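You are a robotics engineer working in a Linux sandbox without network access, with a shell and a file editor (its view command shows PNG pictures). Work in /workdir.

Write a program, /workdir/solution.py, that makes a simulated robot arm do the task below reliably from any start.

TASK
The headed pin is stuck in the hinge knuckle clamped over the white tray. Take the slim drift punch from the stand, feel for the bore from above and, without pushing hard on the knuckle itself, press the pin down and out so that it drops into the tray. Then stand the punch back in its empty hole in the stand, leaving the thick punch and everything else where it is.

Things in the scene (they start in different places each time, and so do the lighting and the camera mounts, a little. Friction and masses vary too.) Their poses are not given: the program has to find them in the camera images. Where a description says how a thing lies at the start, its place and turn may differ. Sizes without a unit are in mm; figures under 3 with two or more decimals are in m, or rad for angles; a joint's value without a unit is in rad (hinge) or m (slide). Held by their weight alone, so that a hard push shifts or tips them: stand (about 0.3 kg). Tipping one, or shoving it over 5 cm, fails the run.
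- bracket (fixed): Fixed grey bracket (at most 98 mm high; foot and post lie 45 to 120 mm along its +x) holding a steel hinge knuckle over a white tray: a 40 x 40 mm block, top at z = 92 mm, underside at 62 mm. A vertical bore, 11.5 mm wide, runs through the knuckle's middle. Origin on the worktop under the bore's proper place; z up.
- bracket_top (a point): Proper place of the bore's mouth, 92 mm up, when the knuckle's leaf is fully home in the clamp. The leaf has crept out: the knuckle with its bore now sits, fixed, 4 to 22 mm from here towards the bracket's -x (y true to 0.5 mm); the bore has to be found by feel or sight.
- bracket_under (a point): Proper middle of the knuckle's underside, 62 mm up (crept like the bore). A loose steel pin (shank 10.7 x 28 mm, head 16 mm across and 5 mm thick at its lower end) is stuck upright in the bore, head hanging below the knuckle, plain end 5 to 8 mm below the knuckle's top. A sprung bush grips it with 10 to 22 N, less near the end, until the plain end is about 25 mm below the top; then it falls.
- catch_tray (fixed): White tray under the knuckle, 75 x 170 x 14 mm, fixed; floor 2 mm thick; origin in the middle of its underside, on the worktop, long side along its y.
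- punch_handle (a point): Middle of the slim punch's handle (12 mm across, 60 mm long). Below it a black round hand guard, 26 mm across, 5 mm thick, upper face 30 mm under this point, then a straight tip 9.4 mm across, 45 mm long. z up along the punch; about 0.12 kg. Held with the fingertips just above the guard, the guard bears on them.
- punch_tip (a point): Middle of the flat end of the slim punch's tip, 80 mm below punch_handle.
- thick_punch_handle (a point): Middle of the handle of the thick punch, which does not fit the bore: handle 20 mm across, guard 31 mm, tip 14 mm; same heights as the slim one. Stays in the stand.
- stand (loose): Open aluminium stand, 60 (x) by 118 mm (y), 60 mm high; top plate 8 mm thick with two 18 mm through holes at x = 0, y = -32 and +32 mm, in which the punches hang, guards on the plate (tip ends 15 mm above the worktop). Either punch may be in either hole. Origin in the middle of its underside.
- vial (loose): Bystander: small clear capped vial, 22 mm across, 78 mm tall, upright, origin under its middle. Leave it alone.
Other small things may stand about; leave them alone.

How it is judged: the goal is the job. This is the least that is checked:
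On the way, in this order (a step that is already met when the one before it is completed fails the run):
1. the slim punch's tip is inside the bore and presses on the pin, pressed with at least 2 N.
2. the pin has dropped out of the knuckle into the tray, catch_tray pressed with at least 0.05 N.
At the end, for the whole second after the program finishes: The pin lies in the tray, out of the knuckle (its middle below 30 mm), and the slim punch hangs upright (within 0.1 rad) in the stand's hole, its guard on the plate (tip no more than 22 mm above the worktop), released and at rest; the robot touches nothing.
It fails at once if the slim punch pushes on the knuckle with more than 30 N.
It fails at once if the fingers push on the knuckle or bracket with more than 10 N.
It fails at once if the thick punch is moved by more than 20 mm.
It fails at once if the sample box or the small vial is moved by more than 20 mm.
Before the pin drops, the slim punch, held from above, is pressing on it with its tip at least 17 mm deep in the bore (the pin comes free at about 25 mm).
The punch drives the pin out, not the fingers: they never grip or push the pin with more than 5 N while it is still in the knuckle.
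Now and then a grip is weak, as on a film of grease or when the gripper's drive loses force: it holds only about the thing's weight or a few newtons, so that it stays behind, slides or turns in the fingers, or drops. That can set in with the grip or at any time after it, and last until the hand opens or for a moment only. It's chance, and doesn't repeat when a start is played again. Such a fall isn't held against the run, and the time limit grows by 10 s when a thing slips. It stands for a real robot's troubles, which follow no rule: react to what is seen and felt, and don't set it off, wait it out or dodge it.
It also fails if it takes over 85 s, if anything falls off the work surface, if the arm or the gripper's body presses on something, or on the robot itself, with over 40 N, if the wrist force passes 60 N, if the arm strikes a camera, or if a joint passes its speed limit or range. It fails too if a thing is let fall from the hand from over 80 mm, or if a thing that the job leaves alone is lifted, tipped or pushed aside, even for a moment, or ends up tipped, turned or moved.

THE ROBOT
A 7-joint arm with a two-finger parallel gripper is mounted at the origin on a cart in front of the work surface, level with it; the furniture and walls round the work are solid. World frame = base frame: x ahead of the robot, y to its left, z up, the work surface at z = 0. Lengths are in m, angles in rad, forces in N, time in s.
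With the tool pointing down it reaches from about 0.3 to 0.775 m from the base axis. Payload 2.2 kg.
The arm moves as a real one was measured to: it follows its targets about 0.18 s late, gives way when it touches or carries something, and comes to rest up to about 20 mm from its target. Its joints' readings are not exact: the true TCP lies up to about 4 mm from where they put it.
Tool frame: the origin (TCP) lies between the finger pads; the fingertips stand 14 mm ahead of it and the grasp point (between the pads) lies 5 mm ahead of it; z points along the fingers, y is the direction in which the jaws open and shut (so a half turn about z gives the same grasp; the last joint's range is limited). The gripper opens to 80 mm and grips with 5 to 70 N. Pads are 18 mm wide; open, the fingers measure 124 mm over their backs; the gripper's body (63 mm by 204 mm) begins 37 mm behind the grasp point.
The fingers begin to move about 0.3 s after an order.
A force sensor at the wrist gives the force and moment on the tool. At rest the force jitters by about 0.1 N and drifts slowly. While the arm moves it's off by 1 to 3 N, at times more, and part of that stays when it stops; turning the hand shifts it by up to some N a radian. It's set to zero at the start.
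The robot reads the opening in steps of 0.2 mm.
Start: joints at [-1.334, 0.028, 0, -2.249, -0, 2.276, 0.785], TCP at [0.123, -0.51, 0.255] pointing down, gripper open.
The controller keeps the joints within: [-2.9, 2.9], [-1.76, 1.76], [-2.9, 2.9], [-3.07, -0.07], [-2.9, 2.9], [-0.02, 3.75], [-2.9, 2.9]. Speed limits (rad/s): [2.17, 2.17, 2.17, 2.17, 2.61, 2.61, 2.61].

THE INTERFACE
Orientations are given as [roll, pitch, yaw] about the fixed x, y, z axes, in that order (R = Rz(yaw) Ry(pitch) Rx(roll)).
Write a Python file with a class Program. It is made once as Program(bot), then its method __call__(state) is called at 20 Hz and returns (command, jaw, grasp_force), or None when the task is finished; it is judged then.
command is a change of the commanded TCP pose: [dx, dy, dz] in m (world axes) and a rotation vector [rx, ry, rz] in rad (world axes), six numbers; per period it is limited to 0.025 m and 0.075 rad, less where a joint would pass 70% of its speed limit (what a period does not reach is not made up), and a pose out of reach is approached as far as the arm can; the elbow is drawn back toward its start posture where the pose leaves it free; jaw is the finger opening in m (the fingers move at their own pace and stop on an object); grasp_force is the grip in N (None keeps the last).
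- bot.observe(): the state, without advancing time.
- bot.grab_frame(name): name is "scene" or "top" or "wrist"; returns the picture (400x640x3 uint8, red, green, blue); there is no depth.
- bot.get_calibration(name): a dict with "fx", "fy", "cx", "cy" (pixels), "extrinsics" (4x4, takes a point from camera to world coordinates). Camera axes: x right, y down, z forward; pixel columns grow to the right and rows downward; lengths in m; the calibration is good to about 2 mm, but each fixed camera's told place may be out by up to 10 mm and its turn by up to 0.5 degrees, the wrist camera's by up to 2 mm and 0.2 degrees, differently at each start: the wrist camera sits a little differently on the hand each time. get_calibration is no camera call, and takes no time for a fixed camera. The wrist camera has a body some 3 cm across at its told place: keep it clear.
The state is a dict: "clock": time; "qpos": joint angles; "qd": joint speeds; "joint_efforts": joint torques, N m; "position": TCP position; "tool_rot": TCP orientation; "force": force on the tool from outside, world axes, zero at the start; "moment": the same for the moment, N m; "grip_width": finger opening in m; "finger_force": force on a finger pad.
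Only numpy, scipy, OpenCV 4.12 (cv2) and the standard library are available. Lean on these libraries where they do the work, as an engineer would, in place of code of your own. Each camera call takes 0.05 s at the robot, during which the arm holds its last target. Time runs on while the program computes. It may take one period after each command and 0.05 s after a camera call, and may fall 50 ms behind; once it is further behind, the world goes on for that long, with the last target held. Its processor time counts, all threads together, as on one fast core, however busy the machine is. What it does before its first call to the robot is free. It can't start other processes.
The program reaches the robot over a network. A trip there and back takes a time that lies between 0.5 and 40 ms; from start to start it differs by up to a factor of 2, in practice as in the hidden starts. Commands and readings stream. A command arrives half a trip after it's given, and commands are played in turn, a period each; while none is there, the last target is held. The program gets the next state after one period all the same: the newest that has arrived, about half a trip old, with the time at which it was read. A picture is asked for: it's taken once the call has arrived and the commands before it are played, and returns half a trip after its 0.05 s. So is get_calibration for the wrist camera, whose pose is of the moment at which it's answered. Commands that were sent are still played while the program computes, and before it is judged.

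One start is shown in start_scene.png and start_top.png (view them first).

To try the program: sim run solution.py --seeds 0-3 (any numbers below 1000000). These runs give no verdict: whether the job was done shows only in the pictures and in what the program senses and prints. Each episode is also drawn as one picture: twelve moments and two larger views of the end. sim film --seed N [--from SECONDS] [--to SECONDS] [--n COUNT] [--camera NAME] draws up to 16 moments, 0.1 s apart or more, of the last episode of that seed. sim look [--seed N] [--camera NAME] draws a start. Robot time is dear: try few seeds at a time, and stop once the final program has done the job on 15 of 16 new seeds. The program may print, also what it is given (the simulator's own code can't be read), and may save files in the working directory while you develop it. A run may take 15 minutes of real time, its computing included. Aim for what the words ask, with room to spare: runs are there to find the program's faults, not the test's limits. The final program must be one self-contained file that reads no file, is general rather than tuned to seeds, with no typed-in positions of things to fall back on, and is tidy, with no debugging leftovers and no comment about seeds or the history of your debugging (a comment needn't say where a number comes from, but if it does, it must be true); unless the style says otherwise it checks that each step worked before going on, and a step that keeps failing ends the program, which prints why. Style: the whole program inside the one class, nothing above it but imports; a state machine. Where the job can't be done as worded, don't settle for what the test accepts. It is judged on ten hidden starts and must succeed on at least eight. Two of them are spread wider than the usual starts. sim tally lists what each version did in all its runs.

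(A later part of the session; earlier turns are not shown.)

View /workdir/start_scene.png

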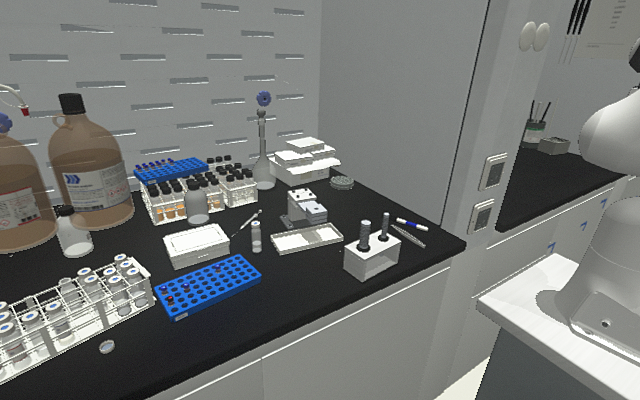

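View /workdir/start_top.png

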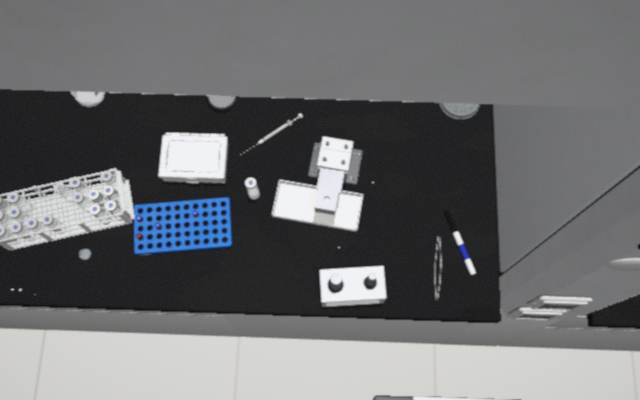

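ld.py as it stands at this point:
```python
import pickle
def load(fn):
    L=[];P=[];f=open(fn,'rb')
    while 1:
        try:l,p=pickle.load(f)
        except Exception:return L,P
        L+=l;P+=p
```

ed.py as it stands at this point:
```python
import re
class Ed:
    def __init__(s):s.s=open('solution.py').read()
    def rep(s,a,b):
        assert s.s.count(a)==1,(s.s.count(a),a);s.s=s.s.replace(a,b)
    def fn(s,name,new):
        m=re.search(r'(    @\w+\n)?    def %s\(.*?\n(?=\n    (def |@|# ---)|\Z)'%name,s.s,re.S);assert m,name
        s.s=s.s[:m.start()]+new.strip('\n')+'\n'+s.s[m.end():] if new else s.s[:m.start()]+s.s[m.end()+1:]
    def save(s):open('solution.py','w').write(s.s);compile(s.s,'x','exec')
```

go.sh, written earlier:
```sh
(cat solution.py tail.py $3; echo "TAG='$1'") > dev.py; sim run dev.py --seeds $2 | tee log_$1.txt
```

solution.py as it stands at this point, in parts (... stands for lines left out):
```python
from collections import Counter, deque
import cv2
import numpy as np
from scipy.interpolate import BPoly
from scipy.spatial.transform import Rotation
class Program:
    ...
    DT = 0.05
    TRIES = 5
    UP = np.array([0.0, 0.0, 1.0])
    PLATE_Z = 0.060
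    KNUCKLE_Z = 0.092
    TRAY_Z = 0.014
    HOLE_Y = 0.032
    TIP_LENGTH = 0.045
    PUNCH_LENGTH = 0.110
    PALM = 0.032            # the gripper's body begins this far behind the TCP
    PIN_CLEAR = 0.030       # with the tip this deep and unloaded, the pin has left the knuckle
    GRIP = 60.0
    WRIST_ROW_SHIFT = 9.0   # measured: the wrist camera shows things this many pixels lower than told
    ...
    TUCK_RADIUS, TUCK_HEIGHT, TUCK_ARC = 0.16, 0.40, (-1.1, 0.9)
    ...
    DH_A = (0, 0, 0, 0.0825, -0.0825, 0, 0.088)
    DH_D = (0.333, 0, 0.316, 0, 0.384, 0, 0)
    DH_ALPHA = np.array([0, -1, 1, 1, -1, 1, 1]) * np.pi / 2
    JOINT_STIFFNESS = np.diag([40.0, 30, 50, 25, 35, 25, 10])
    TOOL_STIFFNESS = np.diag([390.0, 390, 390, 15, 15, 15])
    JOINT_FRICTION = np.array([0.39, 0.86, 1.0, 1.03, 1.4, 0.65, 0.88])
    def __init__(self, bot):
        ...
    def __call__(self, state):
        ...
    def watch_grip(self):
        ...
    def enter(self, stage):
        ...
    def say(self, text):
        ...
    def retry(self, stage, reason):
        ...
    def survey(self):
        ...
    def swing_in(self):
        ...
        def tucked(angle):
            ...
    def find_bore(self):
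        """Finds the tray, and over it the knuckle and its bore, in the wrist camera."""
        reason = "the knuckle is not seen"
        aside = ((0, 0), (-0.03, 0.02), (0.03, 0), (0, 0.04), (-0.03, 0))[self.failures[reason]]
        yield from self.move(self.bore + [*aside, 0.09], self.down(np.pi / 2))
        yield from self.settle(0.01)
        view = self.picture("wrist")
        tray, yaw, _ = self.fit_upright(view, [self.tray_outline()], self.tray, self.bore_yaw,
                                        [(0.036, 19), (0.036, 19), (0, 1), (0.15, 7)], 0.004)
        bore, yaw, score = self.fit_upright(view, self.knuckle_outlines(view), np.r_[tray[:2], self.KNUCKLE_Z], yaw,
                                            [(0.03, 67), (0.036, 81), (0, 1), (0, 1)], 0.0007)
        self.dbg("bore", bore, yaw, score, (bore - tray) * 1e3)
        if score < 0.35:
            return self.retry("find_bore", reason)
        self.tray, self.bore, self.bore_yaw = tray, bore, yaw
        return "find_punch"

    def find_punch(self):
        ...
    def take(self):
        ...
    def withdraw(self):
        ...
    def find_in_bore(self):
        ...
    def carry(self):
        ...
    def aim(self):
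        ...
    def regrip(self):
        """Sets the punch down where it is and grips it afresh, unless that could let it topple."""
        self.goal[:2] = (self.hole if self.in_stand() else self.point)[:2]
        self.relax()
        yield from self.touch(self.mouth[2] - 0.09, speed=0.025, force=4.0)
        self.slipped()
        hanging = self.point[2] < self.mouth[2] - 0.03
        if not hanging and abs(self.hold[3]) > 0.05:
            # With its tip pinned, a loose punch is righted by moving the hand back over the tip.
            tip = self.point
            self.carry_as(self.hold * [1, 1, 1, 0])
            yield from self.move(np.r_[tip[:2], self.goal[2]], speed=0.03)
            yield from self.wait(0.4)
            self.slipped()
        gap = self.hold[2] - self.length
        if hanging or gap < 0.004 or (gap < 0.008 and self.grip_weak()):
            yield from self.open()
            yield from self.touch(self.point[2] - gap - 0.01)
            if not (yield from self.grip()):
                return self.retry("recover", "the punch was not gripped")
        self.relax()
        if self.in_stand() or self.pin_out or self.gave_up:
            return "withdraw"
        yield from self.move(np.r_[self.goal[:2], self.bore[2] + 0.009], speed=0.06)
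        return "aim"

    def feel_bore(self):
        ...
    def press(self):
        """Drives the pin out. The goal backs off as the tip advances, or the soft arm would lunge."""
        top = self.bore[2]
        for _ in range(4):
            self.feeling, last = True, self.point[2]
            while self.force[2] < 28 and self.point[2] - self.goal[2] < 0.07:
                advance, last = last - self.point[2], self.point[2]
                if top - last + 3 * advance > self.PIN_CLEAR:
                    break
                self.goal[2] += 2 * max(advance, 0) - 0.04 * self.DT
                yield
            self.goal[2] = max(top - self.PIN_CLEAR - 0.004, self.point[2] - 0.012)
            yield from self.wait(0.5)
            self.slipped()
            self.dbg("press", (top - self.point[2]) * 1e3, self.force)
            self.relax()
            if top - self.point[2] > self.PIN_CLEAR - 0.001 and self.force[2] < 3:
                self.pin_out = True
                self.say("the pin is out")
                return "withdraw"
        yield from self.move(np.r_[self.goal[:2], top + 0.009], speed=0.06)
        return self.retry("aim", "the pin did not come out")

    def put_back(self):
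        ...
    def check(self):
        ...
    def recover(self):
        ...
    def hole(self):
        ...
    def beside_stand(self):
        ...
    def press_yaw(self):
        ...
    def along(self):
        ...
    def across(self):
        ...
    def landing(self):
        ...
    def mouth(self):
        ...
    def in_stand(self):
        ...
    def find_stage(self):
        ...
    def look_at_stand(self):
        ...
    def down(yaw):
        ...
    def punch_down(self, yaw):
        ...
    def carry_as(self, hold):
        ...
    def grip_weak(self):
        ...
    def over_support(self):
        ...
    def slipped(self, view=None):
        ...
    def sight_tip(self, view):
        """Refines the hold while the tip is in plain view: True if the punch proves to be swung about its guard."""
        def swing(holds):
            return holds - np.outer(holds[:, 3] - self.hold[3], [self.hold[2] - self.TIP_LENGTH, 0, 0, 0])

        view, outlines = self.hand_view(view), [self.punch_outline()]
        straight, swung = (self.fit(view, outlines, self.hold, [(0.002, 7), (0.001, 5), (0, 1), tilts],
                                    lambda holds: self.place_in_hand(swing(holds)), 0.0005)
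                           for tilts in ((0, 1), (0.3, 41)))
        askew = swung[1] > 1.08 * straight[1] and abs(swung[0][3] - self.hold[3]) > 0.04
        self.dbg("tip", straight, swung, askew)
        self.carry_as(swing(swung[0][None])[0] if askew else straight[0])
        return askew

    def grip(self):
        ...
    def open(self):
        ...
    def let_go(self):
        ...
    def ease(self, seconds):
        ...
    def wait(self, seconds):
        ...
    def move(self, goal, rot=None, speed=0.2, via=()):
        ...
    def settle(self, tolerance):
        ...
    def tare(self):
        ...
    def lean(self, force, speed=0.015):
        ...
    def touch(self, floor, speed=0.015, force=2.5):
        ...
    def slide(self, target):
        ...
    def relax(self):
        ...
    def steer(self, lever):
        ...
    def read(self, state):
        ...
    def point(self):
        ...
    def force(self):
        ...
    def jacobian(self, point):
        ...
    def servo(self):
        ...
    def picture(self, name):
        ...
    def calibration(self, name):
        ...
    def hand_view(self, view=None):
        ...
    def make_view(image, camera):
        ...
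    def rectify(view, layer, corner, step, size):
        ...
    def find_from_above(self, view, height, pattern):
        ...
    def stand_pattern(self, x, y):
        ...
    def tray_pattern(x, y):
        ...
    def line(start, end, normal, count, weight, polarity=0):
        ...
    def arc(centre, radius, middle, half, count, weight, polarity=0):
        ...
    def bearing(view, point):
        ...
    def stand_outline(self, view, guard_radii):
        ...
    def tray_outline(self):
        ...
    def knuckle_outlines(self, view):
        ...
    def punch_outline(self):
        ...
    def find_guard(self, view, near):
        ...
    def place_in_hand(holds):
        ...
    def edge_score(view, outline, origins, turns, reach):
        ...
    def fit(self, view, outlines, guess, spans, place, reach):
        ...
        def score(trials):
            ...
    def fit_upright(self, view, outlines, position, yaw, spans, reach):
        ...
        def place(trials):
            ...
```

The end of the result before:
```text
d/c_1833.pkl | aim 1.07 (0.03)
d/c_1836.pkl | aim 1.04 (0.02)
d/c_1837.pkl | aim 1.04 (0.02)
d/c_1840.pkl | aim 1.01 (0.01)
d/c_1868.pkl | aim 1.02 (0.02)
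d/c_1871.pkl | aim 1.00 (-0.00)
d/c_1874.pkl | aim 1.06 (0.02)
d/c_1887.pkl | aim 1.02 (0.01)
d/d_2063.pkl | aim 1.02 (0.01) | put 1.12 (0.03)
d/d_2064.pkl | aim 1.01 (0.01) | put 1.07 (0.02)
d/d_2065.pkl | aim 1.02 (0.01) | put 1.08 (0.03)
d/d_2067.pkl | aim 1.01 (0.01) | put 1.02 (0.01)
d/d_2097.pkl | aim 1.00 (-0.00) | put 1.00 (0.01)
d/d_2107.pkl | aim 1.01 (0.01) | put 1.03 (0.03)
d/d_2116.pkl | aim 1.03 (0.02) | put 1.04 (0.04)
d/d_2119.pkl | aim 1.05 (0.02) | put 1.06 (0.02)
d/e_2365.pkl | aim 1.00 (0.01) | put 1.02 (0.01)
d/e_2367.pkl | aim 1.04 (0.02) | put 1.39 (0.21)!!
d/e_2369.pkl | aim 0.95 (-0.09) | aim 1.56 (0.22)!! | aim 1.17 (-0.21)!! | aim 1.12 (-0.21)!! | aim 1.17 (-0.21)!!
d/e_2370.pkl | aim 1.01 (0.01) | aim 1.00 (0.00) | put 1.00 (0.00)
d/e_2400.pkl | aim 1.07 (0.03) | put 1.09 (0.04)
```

```bash
cd /workdir; sed -i 's/abs(swung\[0\]\[3\] - self.hold\[3\]) > 0.04/abs(swung[0][3] - self.hold[3]) > 0.07/' solution.py
sed -i "s/^CASES=.*/CASES=['hover','out','lift','press','hover']/; s/'back':/'lift':s.stage=='withdraw' and s.point[2]>.05,'back':/" inj.py
sh go.sh f 18-22 inj.py | grep -v "slip? False\| stand {\|drawn\| tip (\|again \["
```

```text
seed 18: ran (57.91 s, 0.52 s of it while the program computed)
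  peaks (forces smoothed over 0.04 s; joint_speed as a share of its limit): {'wrist_N': 7.73, 'joint_speed': 0.6}
  printed:
    /workdir/d/f_2531.pkl
    CASE lift
      8.4 bore [0.6428 0.2728 0.092 ] -0.29218749999999877 0.5539206298548869 [  3.6648 -11.1094  78.    ]
      10.2 guard [-0.125  -0.1875  0.    ] 0.86562329199579
      15.2 hold [0.0008 0.0004 0.0757 0.    ] 0.5270985817693272 0.010215 59.999657571315765
    15.9 s: the grip gave way; trying again
      18.5 hold [0.0018 0.0004 0.0757 0.    ] 0.5506353265465367 0.010215 59.998150169849396
    18.6 s: the grip gave way; trying again
      21.0 hold [0.0021 0.0004 0.0757 0.    ] 0.5664171501279585 0.010215 60.00007152557373
    INJECT 22.5667
    22.9 s: the grip gave way; trying again
      24.0 slip? True [0.0021 0.0004 0.0941 0.3273] 0.33 0.2 2
      25.8 hold [ 0.0003 -0.0008  0.0757  0.    ] 0.45335623215370147 0.000454 2.4680591984533606
    25.8 s: the punch was not gripped; trying again
      28.6 guard [ 0.5625 -0.7187  0.    ] 0.8649997164805729
      33.1 hold [0.0006 0.0007 0.0761 0.    ] 0.5346450877475256 0.010215 59.96702313423157
    33.2 s: the grip gave way; trying again
      35.3 hold [0.0001 0.0005 0.0761 0.    ] 0.5195955954648651 0.010215 59.996219873428345
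      41.4 top [ 4.2783 -6.5679 -0.322 ]
      43.5 in 0 [-0.252  -1.5826 -7.3107] [-1.2969 -1.0236 -3.0562]
      45.7 press 32.004361133558895 [ 0.3968  1.6858 -0.0593]
    45.7 s: the pin is out
      54.0 seat [ -0.661   -0.0744 -45.2184]
      56.4 guard [-0.4375 -0.375   0.    ] 0.867991758717431
    56.4 s: the punch is back in the stand
seed 19: ran (46.05 s, 0.44 s of it while the program computed)
  peaks (forces smoothed over 0.04 s; joint_speed as a share of its limit): {'wrist_N': 7.03, 'joint_speed': 0.6}
  printed:
    /workdir/d/f_2535.pkl
    CASE out
      8.2 bore [0.5579 0.1801 0.092 ] -0.29687499999999895 0.7706804953555342 [-4.7443  3.9937 78.    ]
      10.2 guard [-0.0312 -0.2813  0.    ] 0.8885360707839328
      15.9 hold [-0.0019 -0.0006  0.0789  0.    ] 0.49399817731223433 0.010215 59.86218363046646
    16.0 s: the grip gave way; trying again
      18.0 hold [-0.0013 -0.0007  0.0789  0.    ] 0.36787328187457546 0.010215 59.99458909034729
      24.6 top [ 2.0727 -7.5593 -3.1562]
      25.6 in 0 [-0.1357 -1.5408 -9.1393] [-0.5631  0.2823 -3.9052]
      27.8 press 33.50057364757987 [0.5858 1.3445 0.1731]
    27.8 s: the pin is out
    INJECT 29.1583
    29.5 s: the grip gave way; trying again
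      32.5 hold [-0.0072 -0.0003  0.0789  0.    ] 0.46861148524130225 0.010215 59.99649077653885
      35.5 slip? True [-0.0072 -0.0003  0.1113  0.    ] 0.58 0.26 60
    36.4 s: the punch is askew in the fingers; trying again
      41.9 seat [  1.427   -0.0922 -44.0793]
      44.5 guard [2.     0.0312 0.    ] 0.8906571318705875
    44.5 s: the punch is back in the stand
seed 20: ran (41.07 s, 0.36 s of it while the program computed)
  peaks (forces smoothed over 0.04 s; joint_speed as a share of its limit): {'wrist_N': 7.42, 'joint_speed': 0.6}
  printed:
    /workdir/d/f_2536.pkl
    CASE hover
      8.2 bore [0.6009 0.2691 0.092 ] -0.018749999999998674 0.7608751896936297 [-3.0682  9.675  78.    ]
      10.1 guard [0.1875 0.0313 0.    ] 0.8577171001169415
      14.4 hold [0.0007 0.0003 0.0772 0.    ] 0.5170281808690876 0.010215 60.00083327293396
    INJECT 18.8833
    19.2 s: the grip gave way; trying again
      21.7 hold [0.0008 0.0002 0.0772 0.    ] 0.6125339289982644 0.010215 59.998396039009094
      24.4 top [ 1.6114 -7.941  -1.2459]
      26.5 in 0 [ 0.7064 -0.8337 -9.2859] [-1.6041 -0.7136 -3.4764]
      28.7 press 29.640452634603882 [-0.0996  1.0698  0.3574]
    28.7 s: the pin is out
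      37.1 seat [ -0.4002  -0.2734 -45.2487]
      39.5 guard [ 0.0938 -0.625   0.    ] 0.8521575662824843
    39.5 s: the punch is back in the stand
seed 21: ran (39.6 s, 0.27 s of it while the program computed)
  peaks (forces smoothed over 0.04 s; joint_speed as a share of its limit): {'wrist_N': 9.22, 'joint_speed': 0.6}
  printed:
    /workdir/d/f_2537.pkl
    CASE press
      8.0 bore [0.5843 0.3155 0.092 ] -0.2828124999999989 0.8905027457297527 [-1.5341 -6.3563 78.    ]
      9.8 guard [-0.0938  0.0312  0.    ] 0.868769875831074
      15.0 hold [-0.0016  0.0005  0.0781  0.    ] 0.48908761079053825 0.010215 59.803361892700195
      20.7 top [ 4.0889 -7.2587 -1.1835]
      21.9 in 0 [ 0.5406 -1.2784 -8.2511] [-1.4887  0.0104 -3.0994]
    INJECT 23.0167
      24.3 slip? True [-0.0006  0.0005  0.0962  0.    ] 0.56 0.08 0
      24.3 press 50.5014033315717 [-0.5143  0.154   0.5162]
    24.3 s: the pin is out
    24.4 s: the grip gave way; trying again
      25.5 slip? True [-0.0006  0.0005  0.0804  0.    ] 0.55 0.16 0
      27.1 hold [0.0002 0.0002 0.0781 0.    ] 0.5811758703038354 0.010215 59.99937325716019
      35.7 seat [ -0.223   -0.1997 -45.9368]
      38.1 guard [2.125  0.5625 0.    ] 0.8709101693497762
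    38.1 s: the punch is back in the stand
seed 22: ran (39.2 s, 0.2 s of it while the program computed)
  peaks (forces smoothed over 0.04 s; joint_speed as a share of its limit): {'wrist_N': 7.19, 'joint_speed': 0.6}
  printed:
    /workdir/d/f_2580.pkl
    CASE hover
      7.6 bore [0.5096 0.2428 0.092 ] 0.06406250000000142 0.7849944818971581 [-3.4943 18.3094 78.    ]
      9.3 guard [-0.1875 -0.1875  0.    ] 0.8891604393720626
      13.5 hold [0.0005 0.0008 0.0786 0.    ] 0.5226714064367116 0.010215 59.78064984083176
    INJECT 17.6
    18.0 s: the grip gave way; trying again
      20.5 hold [0.0027 0.     0.0786 0.    ] 0.7329236705402107 0.010215 59.96180534362793
      23.2 top [ 2.6513 -7.5368 -2.0662]
      25.1 in 0 [  0.7781  -1.031  -12.4091] [ 0.7534  0.7025 -3.5332]
      27.3 press 32.33639170849888 [-0.2562  0.1065 -0.1802]
    27.3 s: the pin is out
      35.4 seat [  0.1465   0.4441 -43.9578]
      37.7 guard [1.5312 0.     0.    ] 0.8886922250191369
    37.7 s: the punch is back in the stand
5 run
```

```bash
cd /workdir; sed -n '/seed 19: ran/,/seed 20/p' log_f.txt | tail -22; cat > v8.py <<'E'
import sys,numpy as np,cv2
from ld import load
o=[];L,P=load(sys.argv[1]);last=0
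for p in P:
    if float(sys.argv[2])<p[3]['clock']<float(sys.argv[3]) and p[3]['clock']!=last:
        last=p[3]['clock'];im=p[1][:,140:520].copy();cv2.putText(im,'%.1f %s'%(last,p[4]),(5,15),0,.5,(255,255,0));o.append(im)
while len(o)%5:o.append(o[0]*0)
cv2.imwrite('o.png',np.vstack([np.hstack(o[i:i+5]) for i in range(0,len(o),5)])[...,::-1])
E
python3 v8.py d/f_2535.pkl 28 43
```

View /workdir/o.png

```text
      27.8 slip? False [-0.0004 -0.0005  0.079   0.    ] 0.53 0.53 60
      27.8 press 33.50057364757987 [0.5858 1.3445 0.1731]
    27.8 s: the pin is out
      28.5 slip? False [-0.0004 -0.0005  0.0788  0.    ] 0.54 0.54 60
    INJECT 29.1583
    29.5 s: the grip gave way; trying again
      30.5 slip? False [-0.0004 -0.0005  0.1022  0.2789] 0.41 0.39 2
      32.5 hold [-0.0072 -0.0003  0.0789  0.    ] 0.46861148524130225 0.010215 59.99649077653885
      32.5 slip? False [-0.0072 -0.0003  0.0818  0.    ] 0.49 0.47 60
      33.5 slip? False [-0.0072 -0.0003  0.085   0.    ] 0.43 0.44 60
      35.5 slip? True [-0.0072 -0.0003  0.1113  0.    ] 0.58 0.26 60
      36.4 slip? False [-0.0072 -0.0003  0.1106  0.    ] 0.58 0.58 60
      36.4 tip (array([-0.0075, -0.0003,  0.1113,  0.    ]), 0.5800930932726198) (array([-0.0078, -0.0003,  0.1113, -0.1388]), 0.7605199460967863) True
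    36.4 s: the punch is askew in the fingers; trying again
      37.8 slip? False [ 0.0014 -0.0003  0.1111 -0.1375] 0.78 0.78 60
      37.8 tip (array([ 0.0015, -0.0003,  0.1113, -0.1388]), 0.7784652512905929) (array([ 0.0015, -0.0003,  0.1113, -0.1388]), 0.7784652512905929) False
      37.8 stand again [-0.7187  1.875   0.    ] 0.8655050600859888
      41.9 slip? False [ 0.0015 -0.0003  0.1133 -0.15  ] 0.58 0.58 60
      41.9 seat [  1.427   -0.0922 -44.0793]
      44.5 guard [2.     0.0312 0.    ] 0.8906571318705875
    44.5 s: the punch is back in the stand
seed 20: ran (41.07 s, 0.36 s of it while the program computed)
```

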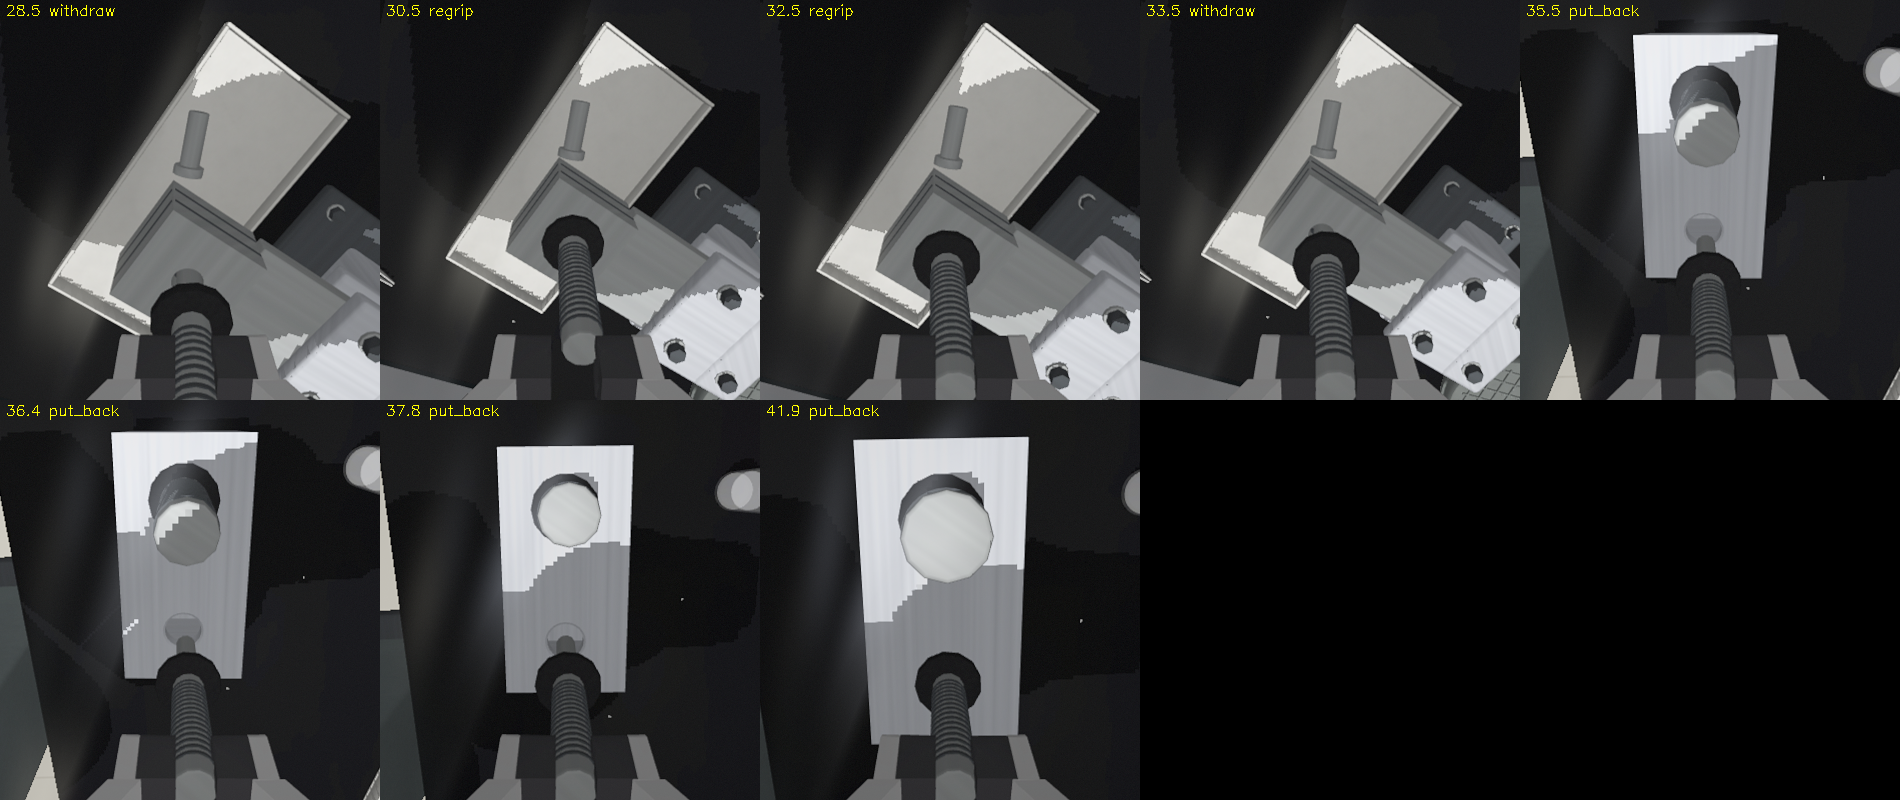

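```bash
cd /workdir; python3 - <<'E'
from ed import Ed
e=Ed()
e.rep('''            yield from self.touch(self.point[2] - gap - 0.01)
            if not (yield from self.grip()):
''','''            self.steer(np.array([0, 0, self.length]))
            touched = yield from self.touch(self.mouth[2] - self.TIP_LENGTH - 0.006, speed=0.02)
            if not (touched and (yield from self.grip())):
''')
e.rep("TRIES = 5","TRIES = 6")
e.rep("(0, 0.04), (-0.03, 0))[self.failures[reason]]","(0, 0.04))[self.failures[reason] % 4]")
e.rep("                self.pin_out = True\n","                self.pin_out = True\n                self.failures.clear()\n")
e.save()
E
cat > t12.py <<'E'
import glob,numpy as np,sys
from ld import load
n=0
for f in sorted(glob.glob(sys.argv[1])):
    L,_=load(f);t0=None;hit=0
    for l in L:
        st=l[0];F=st['finger_force'];w=st['grip_width']
        if t0 is None and F>45 and w>.008:t0=st['clock'];hit=0;n+=1
        elif t0 and w>.0122:t0=None
        elif t0 and not hit and 3.5<F<42 and 0.0106<w<.0119:hit=1;print(f,'%.1f'%(st['clock']-t0),l[5],round(F))
print(n,'grips')
E
python3 t12.py 'd/[a-d]_*'; sh go.sh g 30-45 | grep -v "slip? False\| stand {\|drawn\| tip (\|again \[\|peaks\|printed\| hold \[\| guard \[\| top \["
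```

```text
d/a_1431.pkl 0.2  35
d/b_1553.pkl 0.2 withdraw 16
d/b_1559.pkl 0.2 withdraw 12
d/c_1871.pkl 0.2 withdraw 20
d/c_1871.pkl 1.1 withdraw 11
d/c_1874.pkl 0.2 withdraw 6
d/c_1887.pkl 1.3 withdraw 20
d/d_2064.pkl 0.2 set_down 5
d/d_2067.pkl 0.2 set_down 7
29 grips
seed 30: ran (36.96 s, 0.43 s of it while the program computed)
    /workdir/d/g_2680.pkl
      7.9 bore [0.551  0.2053 0.092 ] 0.026562500000001415 0.8495929263689326 [ 3.8636 -4.8094 78.    ]
      22.1 in 0 [  0.8103  -1.985  -10.2068] [-1.5143 -0.861  -3.9203]
      24.4 press 34.10169671325841 [-1.5496  0.8335 -0.1492]
    24.4 s: the pin is out
      33.0 seat [ -0.5788  -0.3773 -44.7718]
    35.4 s: the punch is back in the stand
seed 31: ran (42.03 s, 0.3 s of it while the program computed)
    /workdir/d/g_2686.pkl
      8.0 bore [0.5501 0.1561 0.092 ] -0.04843749999999867 0.8624888716969366 [  0.2273 -18.675   78.    ]
    17.8 s: the grip gave way; trying again
      26.7 in 0 [-0.2107 -2.3774 -8.4054] [-1.5746 -1.4595 -3.3573]
      29.1 press 32.28711989249512 [0.0947 2.3095 0.3189]
    29.1 s: the pin is out
      37.7 seat [ -0.0797   0.0484 -44.6185]
    40.5 s: the punch is back in the stand
seed 32: ran (37.61 s, 0.17 s of it while the program computed)
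    /workdir/d/g_2683.pkl
      8.2 bore [0.638  0.2852 0.092 ] -0.14843749999999875 0.7719509735685776 [ 1.0795 -1.6594 78.    ]
      22.8 in 0 [-0.2554 -1.2568 -7.9803] [-1.4534  0.168  -3.1845]
      25.0 press 32.943244040776584 [0.6871 1.5704 0.1005]
    25.0 s: the pin is out
      33.7 seat [ -0.1253   0.0642 -44.8618]
    36.1 s: the punch is back in the stand
seed 33: ran (36.12 s, 0.47 s of it while the program computed)
    /workdir/d/g_2685.pkl
      8.3 bore [0.63   0.2983 0.092 ] -0.18593749999999878 0.8225839193530685 [ 3.1534 17.8875 78.    ]
      21.8 in 0 [ 0.0888 -1.6166 -9.5861] [-1.8593 -0.1146 -4.2024]
      24.0 press 34.320909753955064 [-0.1296  0.0215  0.0047]
    24.0 s: the pin is out
      32.2 seat [ -0.419   -0.1778 -44.3393]
    34.6 s: the punch is back in the stand
seed 34: ran (39.33 s, 0.25 s of it while the program computed)
    /workdir/d/g_2717.pkl
      8.0 bore [0.5845 0.1783 0.092 ] 0.06093750000000142 0.7975315540322626 [-1.7614 -6.4969 78.    ]
      23.7 in 0 [-0.0612 -2.0955 -8.5511] [-0.5902 -0.6721 -3.9116]
      26.0 press 33.30242615006783 [1.3577 1.3058 0.1471]
    26.0 s: the pin is out
      34.9 seat [  0.0615   0.2753 -44.9237]
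    37.8 s: the punch is back in the stand
seed 35: ran (45.59 s, 0.33 s of it while the program computed)
    /workdir/d/g_2720.pkl
      8.2 bore [0.5639 0.1655 0.092 ] 0.2375000000000015 0.8437278344124203 [-11.5909  12.2063  78.    ]
    18.8 s: the punch is askew in the fingers; trying again
    20.1 s: the punch is askew in the fingers; trying again
    21.2 s: the punch is askew in the fingers; trying again
    22.4 s: the grip gave way; trying again
      23.3 slip? True [-0.0022  0.0008  0.0889  0.    ] 0.61 0.34 60
    24.9 s: the punch is askew in the fingers; trying again
    26.2 s: the punch is askew in the fingers; trying again
      30.9 in 0 [-1.1243 -1.0196 -9.079 ] [-1.6873  0.2669 -3.1429]
      33.2 press 33.20170782366861 [ 0.6581  0.2489 -0.5649]
    33.2 s: the pin is out
      41.7 seat [ -0.6547   0.5265 -48.6081]
    44.0 s: the punch is back in the stand
seed 36: ran (41.01 s, 0.41 s of it while the program computed)
    /workdir/d/g_2733.pkl
      8.2 bore [0.6188 0.2834 0.092 ] -0.08906249999999875 0.8190903702957154 [ 1.7045  4.0219 78.    ]
    15.4 s: the grip gave way; trying again
      26.4 in 0 [  0.6525  -1.8648 -10.8766] [-0.7519 -0.1021 -3.514 ]
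      28.6 press 32.351442239285 [-0.7235  1.2365 -0.3128]
    28.6 s: the pin is out
      36.8 seat [ -0.5228  -0.2232 -44.5257]
    39.5 s: the punch is back in the stand
seed 37: ran (38.33 s, 0.38 s of it while the program computed)
    /workdir/d/g_2741.pkl
      8.1 bore [0.5618 0.3131 0.092 ] 0.08593750000000142 0.7787376652108913 [-4.4602 -7.7344 78.    ]
      22.7 in 0 [  1.3558  -1.9543 -10.0609] [-0.3233  0.2699 -3.8184]
      24.8 press 32.87693243655068 [ 0.0948  0.3335 -0.1958]
    24.8 s: the pin is out
      33.5 seat [  0.5444   0.72   -44.3984]
    36.8 s: the punch is back in the stand
seed 38: ran (44.18 s, 0.26 s of it while the program computed)
    /workdir/d/g_2753.pkl
      7.9 bore [0.4853 0.1282 0.092 ] 0.05156250000000142 0.8157750578369625 [ 5.4261 17.1562 78.    ]
    19.2 s: the grip gave way; trying again
      24.2 slip? True [-0.0002  0.0004  0.0823  0.    ] 0.61 0.28 60
    24.2 s: the grip gave way; trying again
      29.4 in 0 [  0.2979  -1.2138 -13.1595] [-1.8811 -0.4994 -3.2593]
      31.6 press 30.45149763342342 [0.0567 0.2575 0.1568]
    31.6 s: the pin is out
      40.2 seat [  0.266    0.3651 -45.2506]
    42.6 s: the punch is back in the stand
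seed 39: ran (35.27 s, 0.36 s of it while the program computed)
    /workdir/d/g_2761.pkl
      7.6 bore [0.487  0.2898 0.092 ] -0.14374999999999874 0.8204478558093214 [-1.875  -5.9063 78.    ]
      20.9 in 0 [-0.0719 -0.3877 -8.9107] [-1.0787  0.3812 -3.3984]
      23.1 press 33.407438890131594 [-0.11    0.6206 -0.1128]
    23.1 s: the pin is out
      31.3 seat [  0.2123   0.1129 -44.9823]
    33.7 s: the punch is back in the stand
seed 40: ran (37.38 s, 0.33 s of it while the program computed)
    /workdir/d/g_2769.pkl
      7.9 bore [0.5624 0.2052 0.092 ] -0.295312499999999 0.8056116938336725 [ 6.1364 13.95   78.    ]
      22.1 in 0 [-0.2043 -1.2354 -8.4044] [-0.8826 -0.1586 -3.573 ]
      24.3 press 34.77556739641907 [ 0.0627  1.0936 -0.1303]
    24.3 s: the pin is out
      33.0 seat [  0.1332   0.1706 -44.9124]
    35.8 s: the punch is back in the stand
seed 41: ran (39.4 s, 0.46 s of it while the program computed)
    /workdir/d/g_2777.pkl
      8.1 bore [0.5799 0.2074 0.092 ] 0.16562500000000155 0.6242633393183135 [  5.9091 -10.2094  78.    ]
      23.1 in 0 [-0.1843 -0.5806 -9.5585] [-1.3585  1.3035 -4.2721]
      25.3 press 30.896027565891078 [0.5472 1.3303 0.1948]
    25.3 s: the pin is out
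      34.9 seat [  0.0479   0.4582 -45.0255]
    37.8 s: the punch is back in the stand
seed 42: ran (38.47 s, 0.42 s of it while the program computed)
    /workdir/d/g_2789.pkl
      8.2 bore [0.5814 0.2983 0.092 ] 0.06562500000000142 0.6857491935833993 [ -6.733  -15.8344  78.    ]
      23.3 in 0 [  0.1916   1.0518 -10.4841] [-0.555   1.0967 -3.3001]
      25.4 press 33.26341626959972 [-0.0311 -1.1128 -0.493 ]
    25.4 s: the pin is out
      34.1 seat [  0.5686   0.4201 -44.7719]
    36.9 s: the punch is back in the stand
seed 43: ran (38.17 s, 0.45 s of it while the program computed)
    /workdir/d/g_2797.pkl
      8.2 bore [0.5768 0.1636 0.092 ] 0.16875000000000154 0.7783378533475616 [ 1.392  -8.9156 78.    ]
      22.2 in 0 [-0.496  -0.6895 -8.3747] [-0.7467  0.0811 -3.3949]
      24.6 press 33.78137857865598 [-0.1027  0.0025 -0.3774]
    24.6 s: the pin is out
      34.3 seat [ -0.1334   0.2538 -44.8333]
    36.6 s: the punch is back in the stand
seed 44: ran (37.94 s, 0.46 s of it while the program computed)
    /workdir/d/g_2800.pkl
      8.2 bore [0.5346 0.1578 0.092 ] 0.2468750000000016 0.836744413001396 [-8.4091  2.3906 78.    ]
      23.3 in 0 [ 0.1608 -0.9201 -9.0745] [-1.7972  0.1569 -3.3092]
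      25.5 press 31.722476277127683 [-0.2996  1.0232  0.6328]
    25.5 s: the pin is out
      34.0 seat [  0.656    0.4448 -44.7573]
    36.4 s: the punch is back in the stand
seed 45: ran (44.42 s, 0.47 s of it while the program computed)
    /workdir/d/g_2803.pkl
      8.0 bore [0.5185 0.1368 0.092 ] 0.15625000000000153 0.8007682067309734 [  0.142  -12.5437  78.    ]
    19.0 s: the punch is askew in the fingers; trying again
    20.4 s: the punch is askew in the fingers; trying again
      25.7 in 0 [ -0.437   -0.3719 -10.8899] [-2.4042  0.4506 -3.432 ]
      28.0 press 33.10047274607427 [-0.3043  0.5781  0.2548]
    28.0 s: the pin is out
      35.0 seat [ 2.2066  1.6317 -0.3743]
    35.5 s: the punch did not go into its hole; trying again
      40.3 seat [  1.2536   0.4658 -45.0024]
    42.9 s: the punch is back in the stand
16 run
```

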